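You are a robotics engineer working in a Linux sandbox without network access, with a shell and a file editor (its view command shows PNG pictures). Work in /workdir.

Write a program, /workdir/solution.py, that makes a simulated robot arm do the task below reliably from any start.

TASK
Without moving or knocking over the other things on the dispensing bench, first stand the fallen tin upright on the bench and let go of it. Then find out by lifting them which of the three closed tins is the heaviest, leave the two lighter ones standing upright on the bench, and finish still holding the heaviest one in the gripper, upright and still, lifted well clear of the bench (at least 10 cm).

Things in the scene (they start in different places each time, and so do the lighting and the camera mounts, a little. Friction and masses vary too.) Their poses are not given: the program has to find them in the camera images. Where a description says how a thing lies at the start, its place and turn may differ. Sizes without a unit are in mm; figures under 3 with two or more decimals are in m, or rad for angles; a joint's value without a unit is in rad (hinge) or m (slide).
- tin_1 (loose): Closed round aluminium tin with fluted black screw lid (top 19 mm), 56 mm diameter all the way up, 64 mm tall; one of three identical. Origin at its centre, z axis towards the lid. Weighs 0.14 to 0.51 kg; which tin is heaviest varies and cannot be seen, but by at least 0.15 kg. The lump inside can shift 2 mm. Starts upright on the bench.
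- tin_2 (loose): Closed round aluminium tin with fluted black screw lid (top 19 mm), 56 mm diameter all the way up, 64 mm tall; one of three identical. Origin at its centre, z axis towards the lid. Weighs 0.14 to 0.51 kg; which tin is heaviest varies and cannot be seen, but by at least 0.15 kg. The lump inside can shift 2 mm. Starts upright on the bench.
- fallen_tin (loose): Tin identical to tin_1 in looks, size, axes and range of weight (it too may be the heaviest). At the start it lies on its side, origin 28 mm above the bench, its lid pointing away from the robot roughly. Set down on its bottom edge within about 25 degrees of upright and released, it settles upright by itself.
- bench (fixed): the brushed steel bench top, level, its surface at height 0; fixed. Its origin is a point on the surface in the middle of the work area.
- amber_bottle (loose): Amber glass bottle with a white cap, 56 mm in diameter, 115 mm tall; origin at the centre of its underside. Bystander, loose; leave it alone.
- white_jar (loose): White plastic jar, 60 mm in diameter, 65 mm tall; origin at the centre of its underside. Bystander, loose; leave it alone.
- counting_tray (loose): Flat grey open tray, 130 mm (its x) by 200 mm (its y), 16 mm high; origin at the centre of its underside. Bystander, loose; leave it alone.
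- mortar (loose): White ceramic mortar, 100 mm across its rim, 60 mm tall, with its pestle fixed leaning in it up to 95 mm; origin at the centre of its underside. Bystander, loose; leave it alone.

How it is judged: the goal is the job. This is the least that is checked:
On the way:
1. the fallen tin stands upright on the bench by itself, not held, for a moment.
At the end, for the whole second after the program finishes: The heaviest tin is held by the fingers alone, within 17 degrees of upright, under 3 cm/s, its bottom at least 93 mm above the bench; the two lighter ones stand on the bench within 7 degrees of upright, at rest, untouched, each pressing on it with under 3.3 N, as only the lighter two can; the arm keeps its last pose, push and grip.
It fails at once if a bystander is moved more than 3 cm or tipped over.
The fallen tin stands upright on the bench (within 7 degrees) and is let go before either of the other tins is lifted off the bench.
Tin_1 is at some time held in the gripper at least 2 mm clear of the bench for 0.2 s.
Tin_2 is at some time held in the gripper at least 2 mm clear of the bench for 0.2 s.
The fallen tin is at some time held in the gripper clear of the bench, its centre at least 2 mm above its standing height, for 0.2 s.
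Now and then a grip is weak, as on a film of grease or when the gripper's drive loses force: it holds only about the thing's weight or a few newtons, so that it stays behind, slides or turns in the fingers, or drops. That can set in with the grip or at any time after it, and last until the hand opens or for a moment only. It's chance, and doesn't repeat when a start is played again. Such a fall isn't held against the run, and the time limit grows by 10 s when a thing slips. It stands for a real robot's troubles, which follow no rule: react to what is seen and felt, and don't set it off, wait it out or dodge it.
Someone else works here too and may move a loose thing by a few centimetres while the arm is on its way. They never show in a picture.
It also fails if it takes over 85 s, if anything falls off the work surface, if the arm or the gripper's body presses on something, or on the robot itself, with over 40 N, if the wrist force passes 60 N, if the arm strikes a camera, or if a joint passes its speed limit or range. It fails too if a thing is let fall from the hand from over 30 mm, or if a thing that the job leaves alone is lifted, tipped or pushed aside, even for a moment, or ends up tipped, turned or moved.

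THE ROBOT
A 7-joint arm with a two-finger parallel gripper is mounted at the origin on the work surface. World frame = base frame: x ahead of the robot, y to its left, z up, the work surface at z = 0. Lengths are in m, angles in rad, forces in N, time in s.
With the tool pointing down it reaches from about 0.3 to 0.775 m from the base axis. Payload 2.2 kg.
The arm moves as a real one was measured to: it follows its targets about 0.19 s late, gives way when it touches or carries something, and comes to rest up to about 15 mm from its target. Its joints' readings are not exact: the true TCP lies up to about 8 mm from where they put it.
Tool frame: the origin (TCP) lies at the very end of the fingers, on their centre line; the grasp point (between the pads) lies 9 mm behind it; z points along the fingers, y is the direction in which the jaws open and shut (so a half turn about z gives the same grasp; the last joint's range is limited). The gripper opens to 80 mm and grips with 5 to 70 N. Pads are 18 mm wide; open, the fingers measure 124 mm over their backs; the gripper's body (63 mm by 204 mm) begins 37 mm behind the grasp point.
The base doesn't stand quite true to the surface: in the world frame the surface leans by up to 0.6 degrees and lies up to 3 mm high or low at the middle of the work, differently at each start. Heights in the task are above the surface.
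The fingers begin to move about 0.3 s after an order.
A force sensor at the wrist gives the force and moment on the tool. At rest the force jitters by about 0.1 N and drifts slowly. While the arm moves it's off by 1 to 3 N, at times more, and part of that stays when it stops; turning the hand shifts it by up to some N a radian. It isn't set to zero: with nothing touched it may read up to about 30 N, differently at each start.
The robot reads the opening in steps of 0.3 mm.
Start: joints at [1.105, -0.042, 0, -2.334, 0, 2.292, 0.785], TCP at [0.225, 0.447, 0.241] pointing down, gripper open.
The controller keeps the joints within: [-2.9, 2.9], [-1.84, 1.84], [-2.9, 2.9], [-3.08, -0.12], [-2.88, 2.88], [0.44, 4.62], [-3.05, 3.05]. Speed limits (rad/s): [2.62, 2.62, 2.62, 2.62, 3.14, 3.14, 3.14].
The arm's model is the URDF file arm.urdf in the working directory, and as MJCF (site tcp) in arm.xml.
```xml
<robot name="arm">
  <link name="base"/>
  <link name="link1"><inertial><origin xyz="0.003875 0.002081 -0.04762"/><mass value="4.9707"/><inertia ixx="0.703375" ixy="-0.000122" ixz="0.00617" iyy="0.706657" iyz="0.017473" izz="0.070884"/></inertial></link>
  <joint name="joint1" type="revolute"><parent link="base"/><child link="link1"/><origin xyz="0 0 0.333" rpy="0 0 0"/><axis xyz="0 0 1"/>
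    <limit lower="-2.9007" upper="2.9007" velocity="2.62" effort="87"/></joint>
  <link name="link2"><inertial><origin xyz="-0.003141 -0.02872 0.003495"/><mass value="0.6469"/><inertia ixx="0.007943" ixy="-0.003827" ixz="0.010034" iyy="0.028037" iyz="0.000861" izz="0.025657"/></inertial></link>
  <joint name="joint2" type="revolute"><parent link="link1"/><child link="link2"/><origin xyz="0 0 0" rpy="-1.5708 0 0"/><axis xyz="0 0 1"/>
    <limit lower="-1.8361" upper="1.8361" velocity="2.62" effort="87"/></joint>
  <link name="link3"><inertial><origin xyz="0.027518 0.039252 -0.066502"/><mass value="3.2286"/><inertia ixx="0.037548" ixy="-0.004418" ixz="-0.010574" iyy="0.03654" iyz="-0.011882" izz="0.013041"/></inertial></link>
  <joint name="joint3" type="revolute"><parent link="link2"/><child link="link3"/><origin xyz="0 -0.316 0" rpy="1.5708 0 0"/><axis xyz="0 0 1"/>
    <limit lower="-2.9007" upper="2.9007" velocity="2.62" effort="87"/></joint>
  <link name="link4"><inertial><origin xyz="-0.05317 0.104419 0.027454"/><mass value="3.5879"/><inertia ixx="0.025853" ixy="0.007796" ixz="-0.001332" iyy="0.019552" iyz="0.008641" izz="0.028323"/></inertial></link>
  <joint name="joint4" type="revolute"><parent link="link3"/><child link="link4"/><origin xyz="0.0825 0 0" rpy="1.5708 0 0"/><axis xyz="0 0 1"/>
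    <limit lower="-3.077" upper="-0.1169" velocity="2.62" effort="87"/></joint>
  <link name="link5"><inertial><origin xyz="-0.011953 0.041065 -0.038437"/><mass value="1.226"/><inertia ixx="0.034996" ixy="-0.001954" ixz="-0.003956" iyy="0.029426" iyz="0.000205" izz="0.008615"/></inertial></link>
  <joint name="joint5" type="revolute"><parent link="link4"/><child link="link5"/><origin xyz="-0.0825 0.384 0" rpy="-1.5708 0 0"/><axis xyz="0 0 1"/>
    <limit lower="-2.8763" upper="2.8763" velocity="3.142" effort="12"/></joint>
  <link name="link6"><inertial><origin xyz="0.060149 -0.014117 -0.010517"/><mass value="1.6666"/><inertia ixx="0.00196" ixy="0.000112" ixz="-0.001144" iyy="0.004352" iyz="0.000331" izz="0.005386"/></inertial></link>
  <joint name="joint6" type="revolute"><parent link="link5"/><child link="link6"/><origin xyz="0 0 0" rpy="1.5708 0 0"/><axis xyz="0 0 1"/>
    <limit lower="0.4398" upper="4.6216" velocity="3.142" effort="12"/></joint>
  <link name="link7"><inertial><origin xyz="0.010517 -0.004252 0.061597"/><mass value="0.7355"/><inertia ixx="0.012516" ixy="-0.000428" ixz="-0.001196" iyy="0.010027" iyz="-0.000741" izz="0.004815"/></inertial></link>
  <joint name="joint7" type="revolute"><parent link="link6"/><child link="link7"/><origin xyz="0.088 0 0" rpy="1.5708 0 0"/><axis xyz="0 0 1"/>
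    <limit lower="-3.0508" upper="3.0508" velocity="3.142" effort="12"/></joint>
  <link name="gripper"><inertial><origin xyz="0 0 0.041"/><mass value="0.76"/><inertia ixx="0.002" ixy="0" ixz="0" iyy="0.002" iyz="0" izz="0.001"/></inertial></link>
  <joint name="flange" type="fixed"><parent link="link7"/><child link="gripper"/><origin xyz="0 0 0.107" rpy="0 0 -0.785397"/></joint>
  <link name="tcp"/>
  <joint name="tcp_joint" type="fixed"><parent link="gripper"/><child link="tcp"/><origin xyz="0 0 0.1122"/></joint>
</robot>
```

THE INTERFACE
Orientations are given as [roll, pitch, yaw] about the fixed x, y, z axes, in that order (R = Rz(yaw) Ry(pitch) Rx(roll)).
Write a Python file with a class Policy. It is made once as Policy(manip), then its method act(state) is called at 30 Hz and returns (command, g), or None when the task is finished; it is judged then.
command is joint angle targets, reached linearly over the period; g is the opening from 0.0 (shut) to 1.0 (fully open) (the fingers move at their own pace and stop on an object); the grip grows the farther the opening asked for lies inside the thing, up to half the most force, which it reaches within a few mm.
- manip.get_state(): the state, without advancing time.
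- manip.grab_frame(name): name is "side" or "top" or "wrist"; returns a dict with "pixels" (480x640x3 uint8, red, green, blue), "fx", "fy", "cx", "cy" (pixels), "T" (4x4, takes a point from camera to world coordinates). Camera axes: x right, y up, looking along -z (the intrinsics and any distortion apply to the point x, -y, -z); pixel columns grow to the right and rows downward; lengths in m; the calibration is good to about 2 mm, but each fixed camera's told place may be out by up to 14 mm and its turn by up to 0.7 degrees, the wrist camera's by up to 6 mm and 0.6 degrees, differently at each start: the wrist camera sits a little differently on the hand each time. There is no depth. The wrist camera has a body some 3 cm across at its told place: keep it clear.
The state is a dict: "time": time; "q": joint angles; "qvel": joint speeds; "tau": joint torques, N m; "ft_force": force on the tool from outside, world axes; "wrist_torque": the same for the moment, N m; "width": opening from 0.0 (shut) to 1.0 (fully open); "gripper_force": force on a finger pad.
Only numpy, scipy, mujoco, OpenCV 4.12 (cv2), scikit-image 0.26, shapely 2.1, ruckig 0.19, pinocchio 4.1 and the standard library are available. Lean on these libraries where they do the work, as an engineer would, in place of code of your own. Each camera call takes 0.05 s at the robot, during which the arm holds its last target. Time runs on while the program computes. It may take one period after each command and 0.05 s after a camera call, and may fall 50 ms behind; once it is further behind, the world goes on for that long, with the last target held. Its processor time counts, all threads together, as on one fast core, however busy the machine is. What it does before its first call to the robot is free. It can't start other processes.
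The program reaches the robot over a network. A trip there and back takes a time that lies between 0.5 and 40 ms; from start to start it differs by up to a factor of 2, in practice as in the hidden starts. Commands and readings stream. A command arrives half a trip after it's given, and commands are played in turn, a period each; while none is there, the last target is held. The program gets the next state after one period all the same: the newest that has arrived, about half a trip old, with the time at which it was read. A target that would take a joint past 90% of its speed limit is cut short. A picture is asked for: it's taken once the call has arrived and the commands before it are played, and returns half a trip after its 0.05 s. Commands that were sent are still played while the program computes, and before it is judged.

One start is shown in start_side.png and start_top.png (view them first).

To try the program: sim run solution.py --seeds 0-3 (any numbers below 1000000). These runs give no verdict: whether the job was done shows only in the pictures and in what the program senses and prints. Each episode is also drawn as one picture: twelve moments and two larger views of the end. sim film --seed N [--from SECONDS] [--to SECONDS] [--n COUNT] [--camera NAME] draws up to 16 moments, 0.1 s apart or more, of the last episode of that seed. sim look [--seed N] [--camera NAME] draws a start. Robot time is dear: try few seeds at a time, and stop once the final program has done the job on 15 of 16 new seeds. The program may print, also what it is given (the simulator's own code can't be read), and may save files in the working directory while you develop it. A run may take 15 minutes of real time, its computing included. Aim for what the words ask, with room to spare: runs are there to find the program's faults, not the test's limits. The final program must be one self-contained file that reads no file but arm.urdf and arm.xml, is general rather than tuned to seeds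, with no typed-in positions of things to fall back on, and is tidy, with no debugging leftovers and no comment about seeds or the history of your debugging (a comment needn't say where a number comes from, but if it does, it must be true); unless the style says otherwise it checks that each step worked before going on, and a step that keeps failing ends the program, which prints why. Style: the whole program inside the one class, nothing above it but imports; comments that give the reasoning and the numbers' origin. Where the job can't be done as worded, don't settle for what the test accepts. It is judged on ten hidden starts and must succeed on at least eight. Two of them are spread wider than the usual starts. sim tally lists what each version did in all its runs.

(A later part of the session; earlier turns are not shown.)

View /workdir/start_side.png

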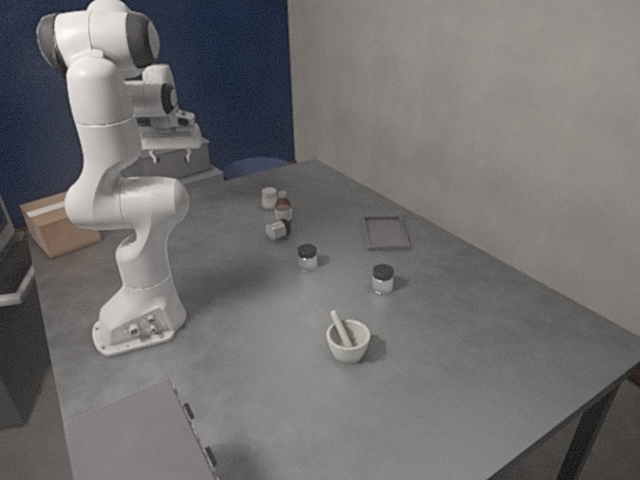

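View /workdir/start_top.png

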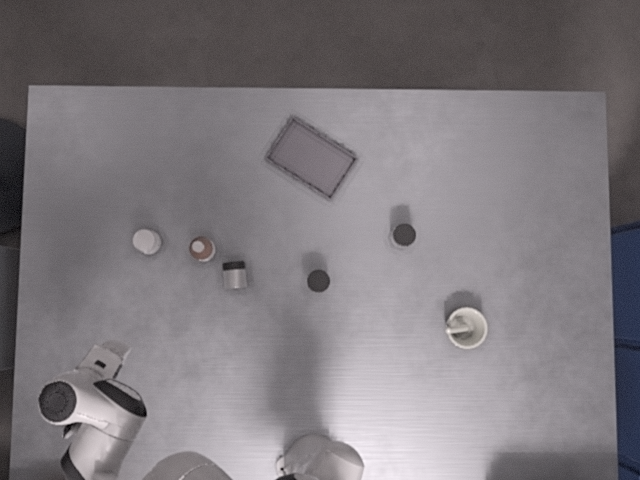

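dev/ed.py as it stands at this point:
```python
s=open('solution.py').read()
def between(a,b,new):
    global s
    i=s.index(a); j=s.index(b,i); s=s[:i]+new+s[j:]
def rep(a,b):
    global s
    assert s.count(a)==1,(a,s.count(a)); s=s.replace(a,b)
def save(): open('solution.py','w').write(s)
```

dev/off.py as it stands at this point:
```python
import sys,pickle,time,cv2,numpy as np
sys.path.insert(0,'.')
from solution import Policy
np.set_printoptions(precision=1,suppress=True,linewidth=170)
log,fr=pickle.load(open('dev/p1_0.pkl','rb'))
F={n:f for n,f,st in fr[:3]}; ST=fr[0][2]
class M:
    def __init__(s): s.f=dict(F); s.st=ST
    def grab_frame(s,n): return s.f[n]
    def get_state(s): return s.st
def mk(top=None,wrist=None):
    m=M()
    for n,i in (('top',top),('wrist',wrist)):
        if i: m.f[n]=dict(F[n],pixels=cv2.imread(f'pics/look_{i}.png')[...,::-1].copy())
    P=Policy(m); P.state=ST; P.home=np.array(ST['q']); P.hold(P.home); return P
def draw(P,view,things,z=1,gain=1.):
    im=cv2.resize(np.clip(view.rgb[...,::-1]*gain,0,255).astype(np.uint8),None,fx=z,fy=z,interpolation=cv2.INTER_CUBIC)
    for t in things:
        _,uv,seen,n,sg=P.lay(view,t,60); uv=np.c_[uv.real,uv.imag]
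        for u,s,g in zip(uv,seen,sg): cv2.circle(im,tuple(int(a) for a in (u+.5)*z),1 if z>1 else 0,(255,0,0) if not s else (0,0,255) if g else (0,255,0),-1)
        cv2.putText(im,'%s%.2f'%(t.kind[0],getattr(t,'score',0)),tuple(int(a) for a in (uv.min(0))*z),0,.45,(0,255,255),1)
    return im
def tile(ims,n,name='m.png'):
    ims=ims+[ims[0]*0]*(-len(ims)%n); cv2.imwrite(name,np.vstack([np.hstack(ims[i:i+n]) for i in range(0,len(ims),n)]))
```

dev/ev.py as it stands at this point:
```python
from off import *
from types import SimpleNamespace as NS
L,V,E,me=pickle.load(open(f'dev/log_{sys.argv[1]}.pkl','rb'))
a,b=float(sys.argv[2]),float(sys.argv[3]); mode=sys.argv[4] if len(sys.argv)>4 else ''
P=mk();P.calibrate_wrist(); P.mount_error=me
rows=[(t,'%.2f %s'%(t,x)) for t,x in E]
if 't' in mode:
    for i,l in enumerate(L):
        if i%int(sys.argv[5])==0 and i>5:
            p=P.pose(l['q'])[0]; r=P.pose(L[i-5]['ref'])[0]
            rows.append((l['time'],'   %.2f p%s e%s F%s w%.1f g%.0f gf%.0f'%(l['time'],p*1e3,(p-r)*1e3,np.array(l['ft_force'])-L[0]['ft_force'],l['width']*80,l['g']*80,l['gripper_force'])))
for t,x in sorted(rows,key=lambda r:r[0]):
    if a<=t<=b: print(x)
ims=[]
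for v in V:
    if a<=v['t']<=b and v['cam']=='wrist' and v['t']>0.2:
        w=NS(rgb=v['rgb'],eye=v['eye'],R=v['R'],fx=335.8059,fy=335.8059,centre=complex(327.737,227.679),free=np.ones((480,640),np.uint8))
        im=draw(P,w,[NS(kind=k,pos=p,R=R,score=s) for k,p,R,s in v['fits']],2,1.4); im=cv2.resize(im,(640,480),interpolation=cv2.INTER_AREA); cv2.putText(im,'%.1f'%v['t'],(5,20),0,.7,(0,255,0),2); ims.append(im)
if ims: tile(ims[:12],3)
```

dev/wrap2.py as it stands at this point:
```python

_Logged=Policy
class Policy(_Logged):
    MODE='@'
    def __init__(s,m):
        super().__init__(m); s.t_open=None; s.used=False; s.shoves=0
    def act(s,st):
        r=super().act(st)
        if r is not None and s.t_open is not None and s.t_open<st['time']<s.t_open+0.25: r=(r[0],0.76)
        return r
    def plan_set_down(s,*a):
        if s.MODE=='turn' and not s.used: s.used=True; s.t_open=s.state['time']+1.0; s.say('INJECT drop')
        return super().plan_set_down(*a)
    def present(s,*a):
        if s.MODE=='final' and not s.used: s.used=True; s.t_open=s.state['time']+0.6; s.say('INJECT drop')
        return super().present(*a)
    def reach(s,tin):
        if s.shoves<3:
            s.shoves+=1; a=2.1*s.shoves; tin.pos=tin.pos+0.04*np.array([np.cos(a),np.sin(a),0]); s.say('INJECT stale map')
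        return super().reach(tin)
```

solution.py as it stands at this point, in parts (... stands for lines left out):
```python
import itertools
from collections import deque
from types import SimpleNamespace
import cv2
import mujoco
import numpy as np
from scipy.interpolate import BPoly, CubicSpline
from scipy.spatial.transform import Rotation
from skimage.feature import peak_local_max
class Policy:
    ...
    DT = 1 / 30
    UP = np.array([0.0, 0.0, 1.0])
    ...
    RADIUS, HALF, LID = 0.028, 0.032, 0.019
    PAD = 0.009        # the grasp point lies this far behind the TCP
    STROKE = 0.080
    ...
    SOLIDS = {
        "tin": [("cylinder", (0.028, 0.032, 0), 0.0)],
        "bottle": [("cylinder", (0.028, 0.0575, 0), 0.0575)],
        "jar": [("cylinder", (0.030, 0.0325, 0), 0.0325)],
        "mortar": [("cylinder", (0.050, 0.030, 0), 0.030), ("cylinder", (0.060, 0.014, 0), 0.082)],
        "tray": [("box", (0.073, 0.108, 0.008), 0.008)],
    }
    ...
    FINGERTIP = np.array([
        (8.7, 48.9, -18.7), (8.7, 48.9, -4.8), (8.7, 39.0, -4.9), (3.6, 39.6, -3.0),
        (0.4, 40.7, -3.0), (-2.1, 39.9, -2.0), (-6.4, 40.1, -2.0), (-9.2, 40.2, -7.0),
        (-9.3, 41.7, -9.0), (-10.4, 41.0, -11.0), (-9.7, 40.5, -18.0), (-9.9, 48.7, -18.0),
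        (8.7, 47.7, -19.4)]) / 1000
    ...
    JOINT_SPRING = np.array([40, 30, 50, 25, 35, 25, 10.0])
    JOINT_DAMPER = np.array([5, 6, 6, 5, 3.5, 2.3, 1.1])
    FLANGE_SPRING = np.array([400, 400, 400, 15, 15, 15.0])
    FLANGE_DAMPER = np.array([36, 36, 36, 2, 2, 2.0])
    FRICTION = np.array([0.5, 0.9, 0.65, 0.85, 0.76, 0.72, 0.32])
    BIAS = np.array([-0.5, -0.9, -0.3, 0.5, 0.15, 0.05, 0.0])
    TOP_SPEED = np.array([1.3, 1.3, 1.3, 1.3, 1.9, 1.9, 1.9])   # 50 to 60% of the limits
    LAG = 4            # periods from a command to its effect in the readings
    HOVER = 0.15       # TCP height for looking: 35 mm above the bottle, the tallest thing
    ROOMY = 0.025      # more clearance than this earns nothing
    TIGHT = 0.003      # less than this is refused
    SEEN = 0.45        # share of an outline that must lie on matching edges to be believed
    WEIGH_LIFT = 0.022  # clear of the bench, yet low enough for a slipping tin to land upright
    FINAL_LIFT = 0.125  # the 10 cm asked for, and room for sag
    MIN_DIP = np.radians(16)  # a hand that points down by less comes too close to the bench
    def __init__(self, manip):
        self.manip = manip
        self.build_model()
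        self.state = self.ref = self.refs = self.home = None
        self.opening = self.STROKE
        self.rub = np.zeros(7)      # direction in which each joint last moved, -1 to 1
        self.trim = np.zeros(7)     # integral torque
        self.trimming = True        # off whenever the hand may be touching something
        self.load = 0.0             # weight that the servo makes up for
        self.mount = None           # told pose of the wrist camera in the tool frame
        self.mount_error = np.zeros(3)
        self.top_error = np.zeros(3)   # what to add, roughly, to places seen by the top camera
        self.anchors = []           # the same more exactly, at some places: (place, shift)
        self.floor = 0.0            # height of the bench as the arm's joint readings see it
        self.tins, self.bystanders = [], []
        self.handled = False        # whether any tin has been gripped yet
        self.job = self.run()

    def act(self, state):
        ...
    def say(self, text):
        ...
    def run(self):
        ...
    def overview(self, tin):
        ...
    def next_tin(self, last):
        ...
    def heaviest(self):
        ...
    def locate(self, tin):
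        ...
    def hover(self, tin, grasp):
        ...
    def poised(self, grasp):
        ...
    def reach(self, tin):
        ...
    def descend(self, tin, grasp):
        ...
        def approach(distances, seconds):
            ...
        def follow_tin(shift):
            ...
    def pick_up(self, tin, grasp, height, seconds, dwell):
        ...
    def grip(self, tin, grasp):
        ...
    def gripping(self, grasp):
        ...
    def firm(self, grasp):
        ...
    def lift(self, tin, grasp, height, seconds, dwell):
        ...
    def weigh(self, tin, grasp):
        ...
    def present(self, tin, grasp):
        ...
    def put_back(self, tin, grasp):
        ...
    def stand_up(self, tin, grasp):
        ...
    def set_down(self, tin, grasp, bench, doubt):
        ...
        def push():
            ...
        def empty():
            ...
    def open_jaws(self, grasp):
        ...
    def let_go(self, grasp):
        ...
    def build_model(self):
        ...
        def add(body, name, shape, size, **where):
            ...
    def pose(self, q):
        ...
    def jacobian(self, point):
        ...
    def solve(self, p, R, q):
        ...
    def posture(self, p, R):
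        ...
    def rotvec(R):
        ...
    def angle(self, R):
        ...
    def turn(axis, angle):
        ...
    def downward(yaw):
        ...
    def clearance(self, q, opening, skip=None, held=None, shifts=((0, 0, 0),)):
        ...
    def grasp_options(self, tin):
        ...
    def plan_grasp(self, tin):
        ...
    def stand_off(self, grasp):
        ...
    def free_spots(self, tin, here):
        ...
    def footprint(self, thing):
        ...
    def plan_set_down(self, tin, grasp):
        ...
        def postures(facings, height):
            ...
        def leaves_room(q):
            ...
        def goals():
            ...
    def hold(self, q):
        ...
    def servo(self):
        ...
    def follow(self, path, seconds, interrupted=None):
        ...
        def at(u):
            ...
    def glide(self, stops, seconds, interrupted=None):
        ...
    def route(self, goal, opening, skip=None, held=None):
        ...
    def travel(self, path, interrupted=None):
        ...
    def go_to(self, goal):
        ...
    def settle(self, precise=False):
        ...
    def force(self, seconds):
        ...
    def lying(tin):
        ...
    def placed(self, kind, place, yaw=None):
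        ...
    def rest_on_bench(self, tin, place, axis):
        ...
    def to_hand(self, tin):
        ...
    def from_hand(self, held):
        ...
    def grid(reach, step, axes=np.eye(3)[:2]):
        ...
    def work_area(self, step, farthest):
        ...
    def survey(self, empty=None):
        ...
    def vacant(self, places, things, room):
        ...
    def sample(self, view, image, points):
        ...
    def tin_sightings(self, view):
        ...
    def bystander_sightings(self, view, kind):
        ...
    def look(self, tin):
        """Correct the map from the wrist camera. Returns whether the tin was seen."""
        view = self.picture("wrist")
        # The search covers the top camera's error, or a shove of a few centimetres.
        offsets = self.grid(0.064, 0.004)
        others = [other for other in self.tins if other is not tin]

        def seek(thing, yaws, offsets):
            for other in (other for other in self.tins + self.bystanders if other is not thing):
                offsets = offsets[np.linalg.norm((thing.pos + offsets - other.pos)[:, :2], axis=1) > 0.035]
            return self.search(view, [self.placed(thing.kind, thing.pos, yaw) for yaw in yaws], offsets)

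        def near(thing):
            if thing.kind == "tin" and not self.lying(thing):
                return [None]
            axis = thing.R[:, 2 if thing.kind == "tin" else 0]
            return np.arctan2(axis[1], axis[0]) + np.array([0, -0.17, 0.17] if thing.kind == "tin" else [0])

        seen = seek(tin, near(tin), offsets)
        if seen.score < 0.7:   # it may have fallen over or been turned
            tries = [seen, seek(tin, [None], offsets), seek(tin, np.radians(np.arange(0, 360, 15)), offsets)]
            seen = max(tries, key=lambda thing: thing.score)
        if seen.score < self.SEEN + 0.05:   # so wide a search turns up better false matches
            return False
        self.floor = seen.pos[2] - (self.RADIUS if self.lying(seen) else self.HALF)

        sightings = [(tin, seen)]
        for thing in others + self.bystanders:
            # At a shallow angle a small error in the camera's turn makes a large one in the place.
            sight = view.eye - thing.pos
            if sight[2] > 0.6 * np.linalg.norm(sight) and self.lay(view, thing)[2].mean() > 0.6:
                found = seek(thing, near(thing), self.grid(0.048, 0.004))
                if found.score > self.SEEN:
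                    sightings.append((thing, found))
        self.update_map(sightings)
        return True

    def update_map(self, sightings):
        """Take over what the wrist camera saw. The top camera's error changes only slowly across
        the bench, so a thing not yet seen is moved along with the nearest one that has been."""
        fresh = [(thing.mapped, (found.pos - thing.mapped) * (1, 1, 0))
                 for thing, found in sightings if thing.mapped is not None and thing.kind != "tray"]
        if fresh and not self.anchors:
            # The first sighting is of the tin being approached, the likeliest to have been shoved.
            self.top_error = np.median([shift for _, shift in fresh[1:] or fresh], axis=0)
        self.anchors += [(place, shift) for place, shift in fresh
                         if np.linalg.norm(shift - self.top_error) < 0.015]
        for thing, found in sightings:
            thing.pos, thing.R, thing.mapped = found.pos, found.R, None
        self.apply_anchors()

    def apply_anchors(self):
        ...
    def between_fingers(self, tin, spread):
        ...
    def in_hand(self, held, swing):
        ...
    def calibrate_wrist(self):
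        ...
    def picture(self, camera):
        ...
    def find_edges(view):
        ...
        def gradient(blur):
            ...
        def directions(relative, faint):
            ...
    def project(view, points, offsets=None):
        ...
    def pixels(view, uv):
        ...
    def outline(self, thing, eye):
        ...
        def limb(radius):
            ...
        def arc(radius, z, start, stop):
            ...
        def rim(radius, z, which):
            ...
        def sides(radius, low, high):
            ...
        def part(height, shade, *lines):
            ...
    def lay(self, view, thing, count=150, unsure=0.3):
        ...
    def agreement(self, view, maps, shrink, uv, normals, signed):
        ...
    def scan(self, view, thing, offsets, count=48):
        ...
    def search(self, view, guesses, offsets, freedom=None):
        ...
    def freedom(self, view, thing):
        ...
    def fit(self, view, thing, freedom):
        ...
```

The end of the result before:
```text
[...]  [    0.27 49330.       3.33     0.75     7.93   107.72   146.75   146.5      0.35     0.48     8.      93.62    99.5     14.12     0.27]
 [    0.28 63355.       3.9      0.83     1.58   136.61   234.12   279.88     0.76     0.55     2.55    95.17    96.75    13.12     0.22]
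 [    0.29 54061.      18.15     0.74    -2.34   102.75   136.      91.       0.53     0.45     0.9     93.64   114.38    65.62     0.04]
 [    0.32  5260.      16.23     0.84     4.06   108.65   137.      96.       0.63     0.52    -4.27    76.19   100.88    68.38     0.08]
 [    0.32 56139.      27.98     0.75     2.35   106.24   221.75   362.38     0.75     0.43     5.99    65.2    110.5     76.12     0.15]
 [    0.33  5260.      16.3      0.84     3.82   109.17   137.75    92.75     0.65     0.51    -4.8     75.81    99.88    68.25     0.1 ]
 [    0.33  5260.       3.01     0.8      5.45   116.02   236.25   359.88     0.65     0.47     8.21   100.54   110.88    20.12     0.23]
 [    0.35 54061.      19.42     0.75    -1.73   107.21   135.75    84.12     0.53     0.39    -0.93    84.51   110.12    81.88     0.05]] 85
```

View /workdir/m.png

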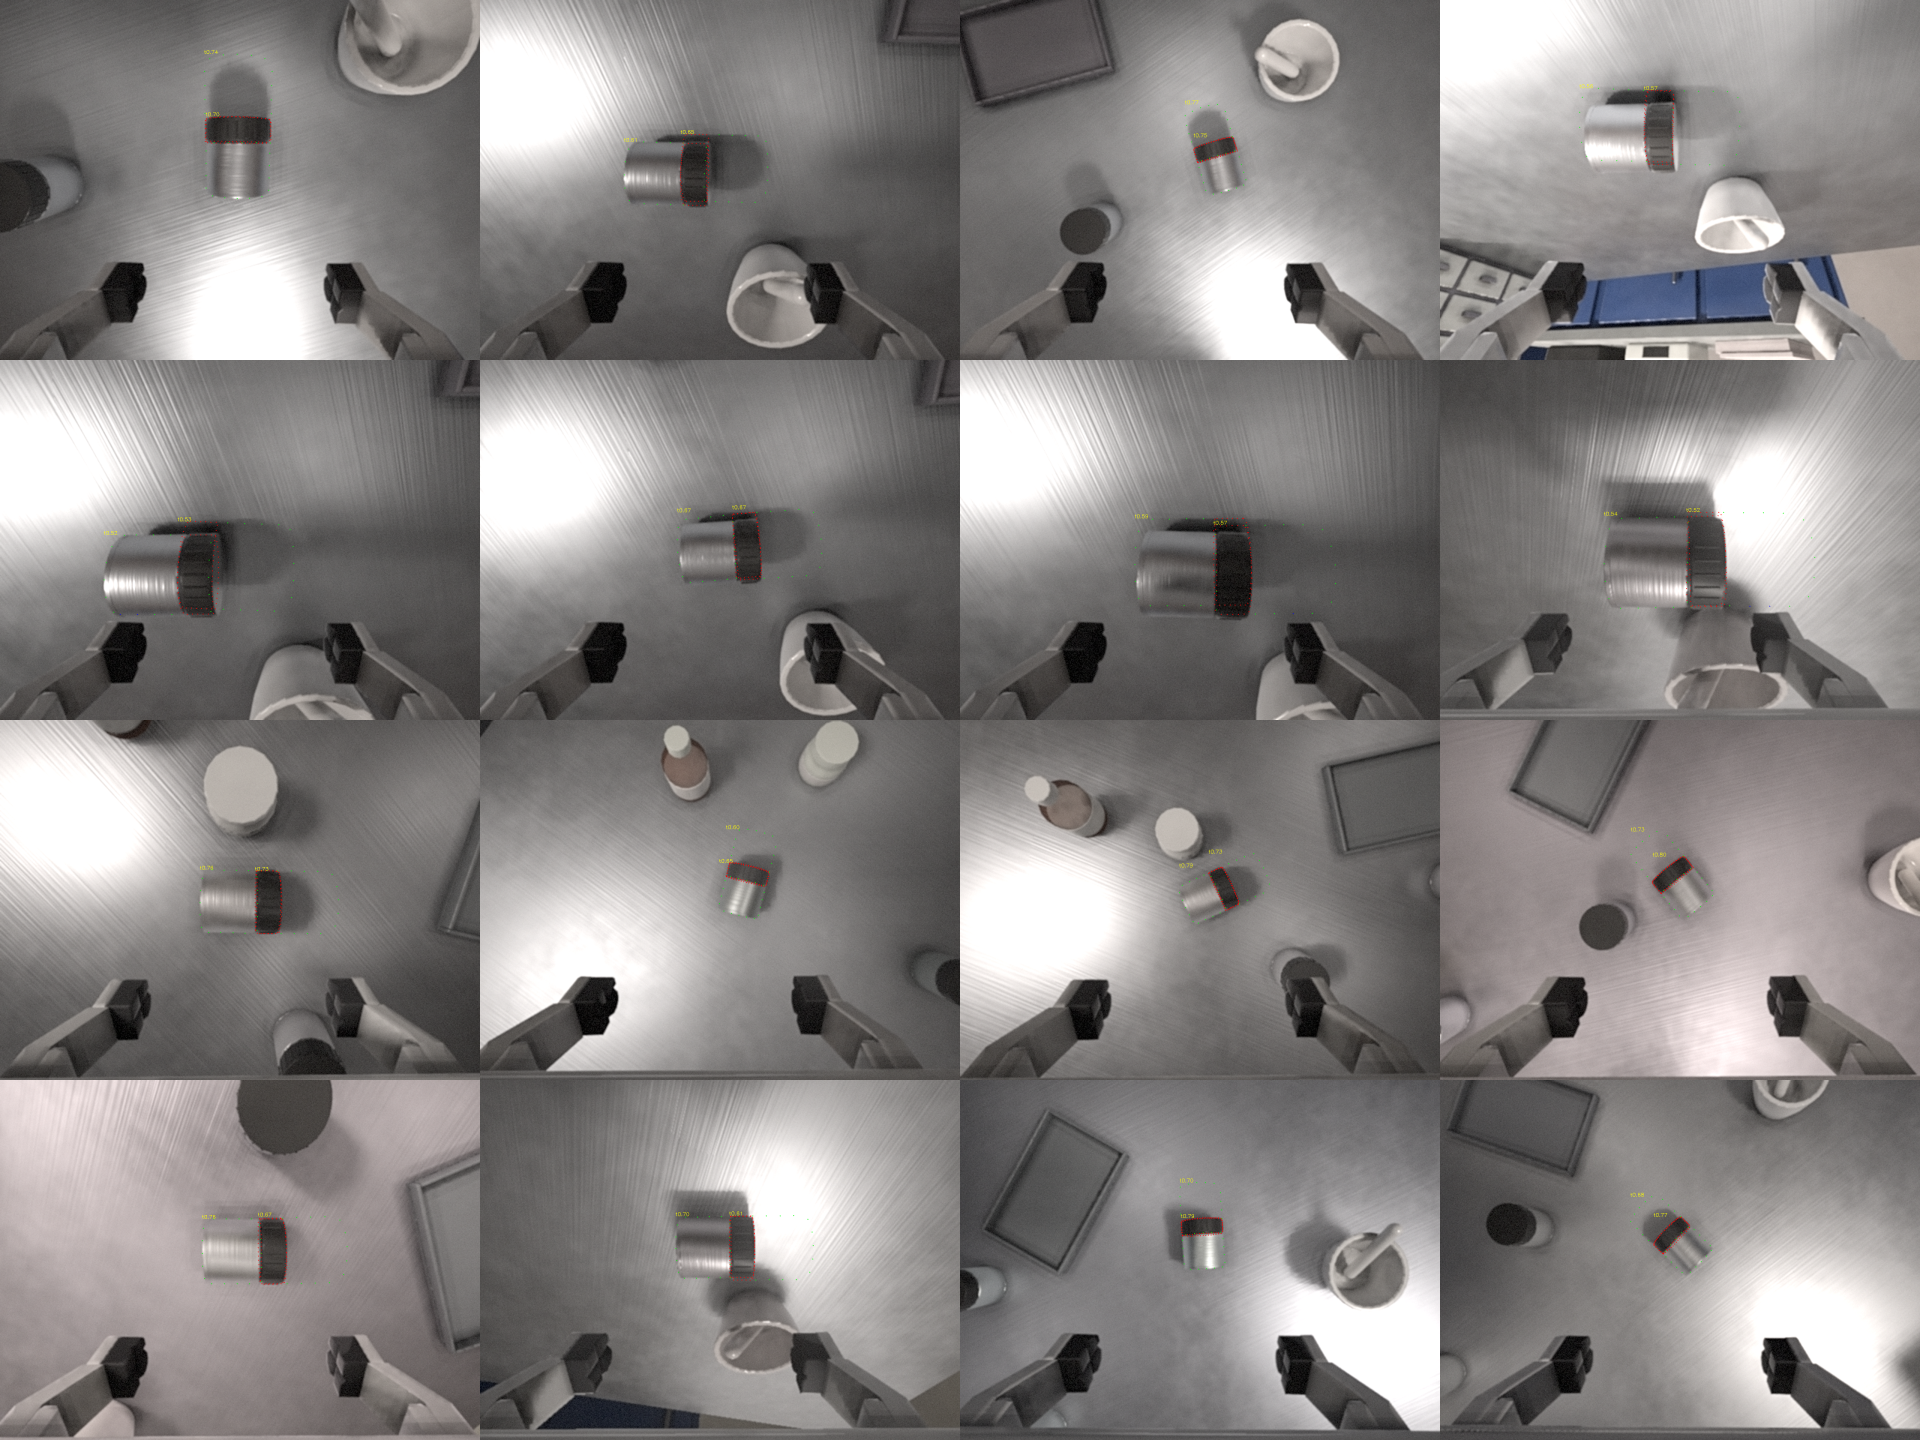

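```bash
cd /workdir && cat > dev/ed16.py <<'EOF'
from ed import *
rep('''        if seen.score < self.SEEN + 0.05:   # so wide a search turns up better false matches
            return False
        self.floor = seen.pos[2] - (self.RADIUS if self.lying(seen) else self.HALF)
''','''        if self.lying(seen):   # the lid alone looks alike from both ends, and a shadow can pass for the rest
            axis = seen.R[:, 2]
            turned = self.placed("tin", seen.pos + (2 * self.HALF - self.LID) * axis, np.arctan2(-axis[1], -axis[0]))
            seen = max(seen, self.search(view, [turned], self.grid(0.008, 0.004)),
                       key=lambda thing: thing.score + 0.2 * self.sheen(view, thing))
        if seen.score < self.SEEN + 0.05:   # so wide a search turns up better false matches
            return False
        self.floors.append(seen.pos[2] - (self.RADIUS if self.lying(seen) else self.HALF))
        self.floor = np.median(self.floors)
''')
rep('''    def update_map(self, sightings):''','''    def sheen(self, view, tin):
        """How much the brightness goes up and down across the tin's body, against its mean. The round
        metal mirrors the room in stripes and gives 0.8 or more; the bench mostly gives far less."""
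        eye = tin.R.T @ (view.eye - tin.pos)
        body = [(self.RADIUS * np.cos(a), self.RADIUS * np.sin(a), z)
                for a in np.arctan2(eye[1], eye[0]) + np.linspace(-1, 1, 15) for z in np.linspace(-0.025, 0.008, 8)]
        rows, columns, _ = self.pixels(view, self.project(view, tin.pos + body @ tin.R.T))
        stripes = view.grey[rows, columns].reshape(15, 8).mean(axis=1)
        return min(np.abs(np.diff(stripes)).sum() / stripes.mean(), 1.5)

    def update_map(self, sightings):''')
rep('''        self.floor = 0.0            # height of the bench as the arm's joint readings see it
''','''        self.floors = []            # sightings of the bench's height, as the joint readings have it
        self.floor = 0.0            # their median
''')
save()
EOF
PYTHONPATH=dev python dev/ed16.py; cat dev/rl.py; python dev/rl.py | grep -E "lying|^0"
```

```text
from off import *
from types import SimpleNamespace as NS
import glob
bad=[];tm=[]
for f in sorted(glob.glob('dev/log_*.pkl')):
    if len(sys.argv)>1 and f[8:13] not in sys.argv: continue
    L,V,E,me=pickle.load(open(f,'rb'))
    P=mk();P.calibrate_wrist(); P.mount_error=me; m=P.manip; out={0:[],1:[],2:[],3:[]}
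    for v in V[2:]:
        if v['cam']!='wrist' or not v['fits']: continue
        p,R=P.pose(v['st']['q']); T=np.eye(4);T[:3,:3]=v['R'];T[:3,3]=v['eye']-R@me
        m.f['wrist']=dict(F['wrist'],pixels=v['rgb'],T=T); m.st=P.state=v['st']; P.opening=0 if v['st']['width']<.82 else .08
        if 'tag' in v:
            tag,hp,hR=v['tag']; h=NS(kind='tin',pos=hp,R=hR); res=[];o=P.search
            def s(*a,**k): r=o(*a,**k);res.append(r);return r
            P.search=s
            if tag=='in_hand': r=P.in_hand(h,swing=abs(hR[2,2])<.9)
            else: r=P.between_fingers(P.from_hand(h),.012 if P.opening else .004); r=r and P.to_hand(r)
            P.search=o
            out[2 if tag=='between' else 3].append('%s[%s]'%('none' if r is None else '%.0f'%(np.linalg.norm(r.pos-hp)*1e3)+('/%.0fd'%np.degrees(P.angle(r.R.T@hR)) if P.angle(r.R.T@hR)>.06 else ''),','.join('%.0f'%(x.score*100) for x in res))); continue
        if p[2]<.06 or P.opening==0: continue
        k,pp,RR,sc=max([x for x in v['fits'][:3] if x[0]=='tin' and np.linalg.norm(x[1]-v['fits'][0][1])<.05],key=lambda x:x[3]); ly=RR[2,2]<.7
        P.floor=0.002; g=P.placed('tin',pp+np.random.uniform(-.02,.02,3),np.arctan2(RR[1,2],RR[0,2])+np.random.uniform(-.08,.08) if ly else None); g.mapped=None; P.tins=[g]
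        t=time.process_time(); ok=P.look(g); tm.append(time.process_time()-t); h=.028 if ly else .032; d=np.linalg.norm((g.pos-pp)[:2])*1e3
        _,uv,_,n,sg=P.lay(w:=P.picture('wrist'),g); sc2=(P.agreement(w,w.fine,1,uv,n,sg)+P.agreement(w,w.coarse,w.shrink,uv,n,sg))/2
        out[int(ly)].append('%s%.0f[%.0f]%s%s'%('H' if p[2]>.2 else 'm' if p[2]<.12 else '',(g.pos[2]-h)*1e3,sc2*100,' D%.0f'%d if d>3 else '','' if ok and P.lying(g)==ly else ' BAD'))
    print(f[8:13],'lying',' '.join(out[1]),'\n   up',' '.join(out[0]),'\n   btw',' '.join(out[2]),'\n   inh',' '.join(out[3]))
print(np.mean(tm),np.max(tm))
01285 lying H7[79] 8[78] 6[76] 7[82] 7[79] 7[81] 7[84] 6[83] 7[76] 
05260 lying H5[80] 3[80] m5[70] 4[84] 4[84] m4[79] 
10638 lying H3[84] 2[82] m2[84] 
20433 lying H5[80] 5[82] 6[74] 5[91] 5[90] 
26740 lying H1[77] 0[91] m1[93] 0[91] 0[91] m1[93] 
32824 lying H3[66] -1[85] 
41775 lying H4[79] 3[74] 
41975 lying H6[78] 6[73] m5[75] 5[77] 6[75] m5[74] 
47060 lying H5[88] 3[78] 2[75] m3[76] 
49330 lying H8[75] 6[85] 
54061 lying H-2[86] -0[70] m-1[54] -2[72] -2[73] m-2[75] 
54185 lying H6[80] 3[90] m4[87] 
56139 lying H6[75] 3[81] 5[69] D44 -2[61] D50 m2[16] D21 BAD 0[64] D19 7[67] m5[62] D8 2[80] 2[85] 2[75] m2[73] 
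62409 lying H2[65] 3[75] 
63334 lying H-0[86] -2[75] -2[75] -2[75] 
63355 lying H2[83] 1[81] m2[76] 
68537 lying H3[82] -1[86] 
79297 lying H1[82] 0[82] 
88837 lying H3[84] 0[75] m2[67] 
94890 lying H4[86] 5[88] 7[77] 
0.05333276257400725 0.15880360399999915
```

```bash
cd /workdir && cat > dev/nb.py <<'EOF'
from off import *
import glob,collections
S=collections.defaultdict(list)
for k in '54061 41975 05260 56139 47060'.split():
    L,V,E,me=pickle.load(open(f'dev/log_{k}.pkl','rb'))
    for v in V[2:]:
        for f in v['fits']:
            if f[0]!='tin': S[f[0]].append(round(f[3],2))
for k in S: print(k,sorted(S[k]))
EOF
python dev/nb.py; grep -n "SEEN" solution.py
```

```text
mortar [0.6, 0.68, 0.69, 0.77]
tray [0.64, 0.77]
jar [0.56, 0.64, 0.64, 0.65, 0.69, 0.71, 0.77, 0.87]
bottle [0.43]
61:    SEEN = 0.45        # share of an outline that must lie on matching edges to be believed
966:        if seen.score < self.SEEN + 0.05:   # so wide a search turns up better false matches
977:                if found.score > self.SEEN:
1017:        return seen if seen.score > self.SEEN else None
1040:        return self.to_hand(seen) if seen.score > self.SEEN else None
```

```bash
cd /workdir && cat > dev/ed17.py <<'EOF'
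from ed import *
rep('''    SEEN = 0.45        # share of an outline that must lie on matching edges to be believed
''','''    SEEN = 0.4         # share of an outline that must lie on matching edges to confirm a place
    FOUND = 0.5        # the same to believe in a new place: a wide search turns up false matches
''')
rep('''        if seen.score < self.SEEN + 0.05:   # so wide a search turns up better false matches
''','''        if seen.score < (self.SEEN if np.linalg.norm(seen.pos - tin.pos) < 0.008 else self.FOUND):
''')
rep("if found.score > self.SEEN:","if found.score > self.FOUND:")
save()
EOF
PYTHONPATH=dev python dev/ed17.py; sed -i 's/r=(r\[0\],0.76)/r=(r[0],0.9)/; s/if s.shoves<3:/if s.shoves<1:/' dev/wrap2.py
for m in turn final; do (cat solution.py dev/wrap.py; sed "s/'@'/'$m'/" dev/wrap2.py) > dev/inject_$m.py; done
sim run dev/inject_turn.py --seeds 18-18; python dev/ev.py 47060 54 58 t 4 | cut -c1-150
```

```text
seed 18: ran (64.83 s, 2.41 s of it while the program computed)
  peaks (forces smoothed over 0.04 s; joint_speed as a share of its limit): {'wrist_N': 8.99, 'joint_speed': 0.61}
  printed:
    log 56139
      3.9 s  INJECT stale map
     11.9 s  INJECT drop
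     16.9 s  tin 3 lies on its side
     28.6 s  tin 3 stands upright
     33.4 s  tin 3 weighs 2.25 N
     42.5 s  tin 1 weighs 4.55 N
     52.1 s  tin 2 weighs 1.97 N
     61.8 s  tin 1 weighs 4.53 N
     63.4 s  holding the heaviest, tin 1
seed 18 drawn, picture: /workdir/pics/film_28_18.png
1 run
   54.08 p[425.9  76.   55.5] e[-1.3  0.   0.8] F[-0.1 -0.  -4.5] w55.5 g0 gf35
54.15 in_hand [ 0.8  0.5 -1.9] d [ 0.2  0.1 -0.2] ang 0.0 sc [0.73]
54.15 tin 1 weighs 4.49 N
54.15 INJECT drop
   54.28 p[425.9  76.   55.5] e[-1.3  0.   0.8] F[ 0.1 -0.  -4.8] w55.5 g0 gf35
   54.42 p[426.   76.   57.2] e[-1.1  0.   1.2] F[ 0.5  0.2 -5.6] w55.5 g0 gf35
   54.55 p[426.2  76.   65.1] e[-0.9  0.   2.6] F[ 0.   0.6 -5.8] w55.5 g0 gf35
   54.68 p[426.6  76.1  80.7] e[-0.5  0.1  4.7] F[ 0.7  1.3 -4.7] w55.5 g0 gf35
   54.82 p[427.1  76.1 101.4] e[0.  0.1 6.4] F[ 0.2  0.4 -4.6] w55.5 g0 gf35
   54.95 p[427.2  76.1 123.1] e[0.1 0.1 7. ] F[ 1.4 -0.1 -4.1] w55.5 g0 gf35
   55.08 p[426.4  75.9 141.3] e[-0.8 -0.1  5.8] F[-0.5  0.7 -3.5] w55.5 g0 gf35
   55.22 p[428.1  76.2 155.6] e[0.9 0.1 5.9] F[0.3 0.6 0.6] w60.0 g0 gf0
   55.35 p[430.2  76.5 163.5] e[3.1 0.5 7.4] F[ 0.5 -0.1  0.4] w60.3 g0 gf0
   55.48 p[430.4  76.6 164.3] e[3.2 0.5 7.6] F[-0.   0.  -0.2] w50.0 g0 gf0
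55.58 tin 1 slipped in the grip
   55.62 p[430.4  76.5 164.3] e[3.2 0.5 7.6] F[-0.  -0.1 -0.1] w36.9 g0 gf0
   55.75 p[430.4  76.5 164.3] e[3.2 0.5 7.6] F[ 0.  -0.2 -0.3] w23.8 g0 gf0
   55.88 p[430.4  76.5 164.3] e[3.2 0.5 7.6] F[-0.2  0.  -0.1] w10.3 g0 gf0
   56.02 p[430.4  76.5 164.3] e[3.2 0.5 7.6] F[ 0.1 -0.1 -0.1] w1.0 g0 gf0
   56.15 p[430.4  76.5 164.3] e[3.2 0.5 7.6] F[ 0.   0.2 -0.1] w0.3 g0 gf0
   56.28 p[430.3  76.5 164.3] e[3.2 0.5 7.6] F[ 0.3 -0.1 -0. ] w0.3 g80 gf0
   56.42 p[429.   76.3 163.7] e[1.9 0.3 7. ] F[-0.5  0.3 -0.2] w0.3 g80 gf0
   56.55 p[428.6  76.2 163.5] e[1.5 0.2 6.8] F[-0.   0.  -0.2] w2.8 g80 gf0
   56.68 p[428.5  76.2 163.5] e[1.4 0.2 6.8] F[-0.1 -0.  -0.2] w14.5 g80 gf0
   56.82 p[428.5  76.2 163.5] e[1.4 0.2 6.8] F[ 0.  -0.1  0. ] w27.6 g80 gf0
   56.95 p[428.5  76.2 163.5] e[1.4 0.2 6.8] F[ 0.  -0.1 -0.2] w40.7 g80 gf0
   57.08 p[428.5  76.2 163.5] e[1.4 0.2 6.8] F[-0.2 -0.  -0. ] w54.1 g80 gf0
   57.22 p[428.5  76.2 163.5] e[1.4 0.2 6.8] F[ 0.1  0.2 -0.2] w67.2 g80 gf0
   57.35 p[428.5  76.2 163.5] e[1.4 0.2 6.8] F[-0.1  0.  -0.1] w78.6 g80 gf0
   57.48 p[428.5  76.2 163.5] e[1.4 0.2 6.8] F[0.1 0.  0.1] w80.0 g80 gf0
57.62 plan tin 1 pos [425.6  76.   34.7] c25 o80 span56 tilt0
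57.73 plan tin 1 pos [425.5  76.   34.5] c25 o80 span56 tilt0
   57.80 p[427.   75.9 161. ] e[-0.1 -0.1  4.3] F[ 0.2 -0.2  0.3] w80.0 g80 gf0
   57.93 p[426.7  75.9 160.3] e[-0.4 -0.1  3.6] F[-0.3  0.2  0.1] w80.0 g80 gf0
```

```bash
cd /workdir && python dev/ev.py 56139 11 17 t 4 | cut -c1-150; python dev/ev.py 56139 2 17 | cut -c1-150
```

View /workdir/pics/film_28_18.png

```text
   11.00 p[ 438.  -323.7   36.7] e[ 1.6 -1.8  1.8] F[ 1.2 -0.8 -4.2] w63.8 g0 gf35
   11.13 p[ 437.5 -323.2   51.3] e[ 1.1 -1.3  4.3] F[ 0.7  0.  -3.1] w63.8 g0 gf35
   11.27 p[ 437.  -322.8   68. ] e[ 0.5 -0.9  5.6] F[ 1.   0.1 -0.9] w63.8 g0 gf35
   11.40 p[ 436.4 -322.3   79. ] e[-0.  -0.4  4.4] F[-0.  -0.4 -0.8] w63.8 g0 gf35
   11.53 p[ 436.  -322.    81.3] e[-0.5 -0.1  1.7] F[ 0.7 -0.3 -2.4] w63.8 g0 gf35
   11.67 p[ 435.3 -321.4   80.7] e[-1.2  0.4  0.9] F[ 0.3 -0.  -1.8] w63.8 g0 gf35
   11.80 p[ 435.2 -321.4   80.7] e[-1.2  0.5  0.9] F[ 0.3 -0.2 -2.2] w63.8 g0 gf35
11.87 in_hand [-1.8  1.8 -1.6] d [-0.1  0.   0.1] ang 0.0 sc [0.74]
11.87 INJECT drop
   12.05 p[ 435.2 -321.4   80.7] e[-1.2  0.5  0.8] F[ 0.8 -0.6 -1.7] w63.8 g0 gf35
   12.18 p[ 434.1 -316.6   77.4] e[-1.8  2.1 -0.1] F[ 0.9 -0.9 -2.4] w63.8 g0 gf35
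   12.32 p[ 431.1 -303.2   68.9] e[-2.4  3.9 -0.5] F[-0.6 -0.5 -3.3] w63.8 g0 gf35
   12.45 p[ 429.2 -294.3   63. ] e[-2.   2.7  0.4] F[-0.1  1.4 -2.8] w63.8 g0 gf35
   12.58 p[ 429.2 -294.1   62.7] e[-1.6  1.3  1.1] F[ 0.4 -0.5 -2.3] w63.8 g0 gf35
12.72 in_hand [-1.7  1.8 -1.8] d [ 0.1  0.1 -0.2] ang 0.0 sc [0.73]
   12.78 p[ 429.4 -294.3   62.7] e[-1.4  1.2  1.1] F[ 0.3 -0.1 -2.2] w63.8 g0 gf35
   12.92 p[ 429.5 -294.3   62.5] e[-1.4  1.2  0.9] F[ 0.3 -0.1 -2.3] w63.8 g0 gf35
   13.05 p[ 429.4 -294.3   61.1] e[-1.5  1.2  0.1] F[ 0.6 -0.4 -1.1] w63.8 g0 gf35
   13.18 p[ 429.3 -294.2   55.3] e[-1.6  1.3 -1.2] F[ 0.6 -0.7 -2.1] w63.8 g0 gf35
   13.32 p[ 431.5 -295.7   48.7] e[ 0.6 -0.2 -0.5] F[ 1.1 -0.  -0.1] w70.3 g0 gf0
   13.45 p[ 433.4 -297.    45.9] e[ 2.6 -1.5  2.4] F[ 0.5  0.1 -0. ] w71.4 g0 gf0
   13.58 p[ 433.9 -297.4   46. ] e[ 3.1 -1.9  3.7] F[-1.   0.2  2.8] w63.5 g0 gf35
13.65 hold tcp [ 434.2 -297.6   46. ] floor 5.1
   13.72 p[ 434.2 -297.6   46. ] e[ 3.4 -2.1  6.7] F[-1.7  1.   5.7] w63.5 g80 gf35
   13.85 p[ 434.6 -297.9   46.1] e[ 0.4 -0.3  0.1] F[-0.7  0.1  1.4] w63.5 g80 gf35
   13.98 p[ 434.7 -298.    46.1] e[ 0.5 -0.4  0.1] F[-0.   0.2  0.8] w63.8 g80 gf4
   14.12 p[ 435.1 -298.2   45.8] e[ 0.9 -0.6 -0.3] F[ 0.3 -0.5  0.3] w74.1 g80 gf0
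   14.25 p[ 435.3 -298.4   45.2] e[ 1.1 -0.8 -0.9] F[ 0.5 -0.2 -0.1] w79.7 g80 gf0
   14.38 p[ 435.6 -298.6   45.3] e[ 1.4 -1.  -1. ] F[ 0.4 -0.1 -0.4] w80.0 g80 gf0
   14.52 p[ 435.7 -298.7   51.8] e[ 1.6 -1.1 -0.1] F[ 0.7 -1.  -0.2] w80.0 g80 gf0
   14.65 p[ 435.4 -298.4   70.8] e[ 1.3 -0.8  3.3] F[-0.8  0.7 -1.2] w80.0 g80 gf0
   14.78 p[ 435.  -298.1   97.7] e[ 1.  -0.5  6.7] F[-0.3 -0.5 -0.4] w80.0 g80 gf0
   14.92 p[ 434.4 -297.6  124. ] e[ 0.5 -0.1  7.5] F[ 1.  -1.  -0.5] w80.0 g80 gf0
   15.05 p[ 433.6 -297.1  142.1] e[-0.1  0.4  5.1] F[ 0.6 -1.5  1.2] w80.0 g80 gf0
   15.18 p[ 433.1 -296.7  148.9] e[-0.6  0.8  1. ] F[ 0.8 -0.2  0.4] w80.0 g80 gf0
15.22 plan tin 3 pos [ 427.6 -292.4   33.1] c21 o80 span56 tilt25
   15.32 p[ 433.1 -296.7  149.1] e[-0.6  0.8 -0.9] F[ 0.6 -0.  -0.5] w80.0 g80 gf0
   15.45 p[ 433.3 -297.   149.6] e[-0.7  0.4 -0.4] F[0.  0.1 0.4] w80.0 g80 gf0
   15.58 p[ 436.6 -297.8  149.7] e[-0.5 -0.6  0.2] F[-0.  -0.3 -0.6] w80.0 g80 gf0
   15.72 p[ 445.  -297.2  148.4] e[ 0.5 -0.7 -0.2] F[ 1.6 -1.  -1.4] w80.0 g80 gf0
   15.85 p[ 456.8 -295.7  146.9] e[ 1.6 -0.2 -0.4] F[-0.8  0.1  0.1] w80.0 g80 gf0
   15.98 p[ 469.3 -294.2  146.2] e[ 2.1  0.3 -0.2] F[ 0.6 -0.6  0.9] w80.0 g80 gf0
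   16.12 p[ 480.1 -293.4  146.5] e[1.8 0.2 0.1] F[ 0.9  1.7 -0.9] w80.0 g80 gf0
   16.25 p[ 488.2 -293.   147.6] e[ 1.1 -0.1  0.3] F[ 0.6  0.5 -0.4] w80.0 g80 gf0
   16.38 p[ 493.4 -292.7  148.8] e[ 0.5 -0.3  0.2] F[ 0.7 -0.4  0.5] w80.0 g80 gf0
   16.52 p[ 496.  -292.7  149.6] e[-0.1 -0.5  0. ] F[ 1.5  0.1 -0.2] w80.0 g80 gf0
   16.65 p[ 496.6 -292.9  149.9] e[-0.4 -0.8 -0.1] F[ 0.2 -0.  -0. ] w80.0 g80 gf0
   16.78 p[ 496.6 -293.2  150. ] e[-0.5 -1.2 -0. ] F[-0.  -0.  -0.2] w80.0 g80 gf0
16.86 tin 3 lies on its side
16.86 plan tin 3 pos [ 432.7 -300.    31.5] c12 o80 span56 tilt25
16.99 plan tin 3 pos [ 432.5 -300.    31.4] c12 o80 span56 tilt25
3.92 INJECT stale map
3.92 plan tin 3 pos [ 416.  -288.3   33.5] c23 o80 span56 tilt16
5.29 plan tin 3 pos [ 434.9 -324.8   31.1] c25 o80 span64 tilt0
7.10 plan tin 3 pos [ 434.6 -327.3   34.4] c25 o80 span64 tilt0
9.89 between [-1.6  1.9 -1.8] d [-0.8  1.2  0.9] ang 0.8 sc [0.58]
10.67 between [-1.7  1.7 -1.6] d [-0.1  1.8  0.1] ang 0.2 sc [0.6]
11.87 in_hand [-1.8  1.8 -1.6] d [-0.1  0.   0.1] ang 0.0 sc [0.74]
11.87 INJECT drop
12.72 in_hand [-1.7  1.8 -1.8] d [ 0.1  0.1 -0.2] ang 0.0 sc [0.73]
13.65 hold tcp [ 434.2 -297.6   46. ] floor 5.1
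15.22 plan tin 3 pos [ 427.6 -292.4   33.1] c21 o80 span56 tilt25
16.86 tin 3 lies on its side
16.86 plan tin 3 pos [ 432.7 -300.    31.5] c12 o80 span56 tilt25
16.99 plan tin 3 pos [ 432.5 -300.    31.4] c12 o80 span56 tilt25
```

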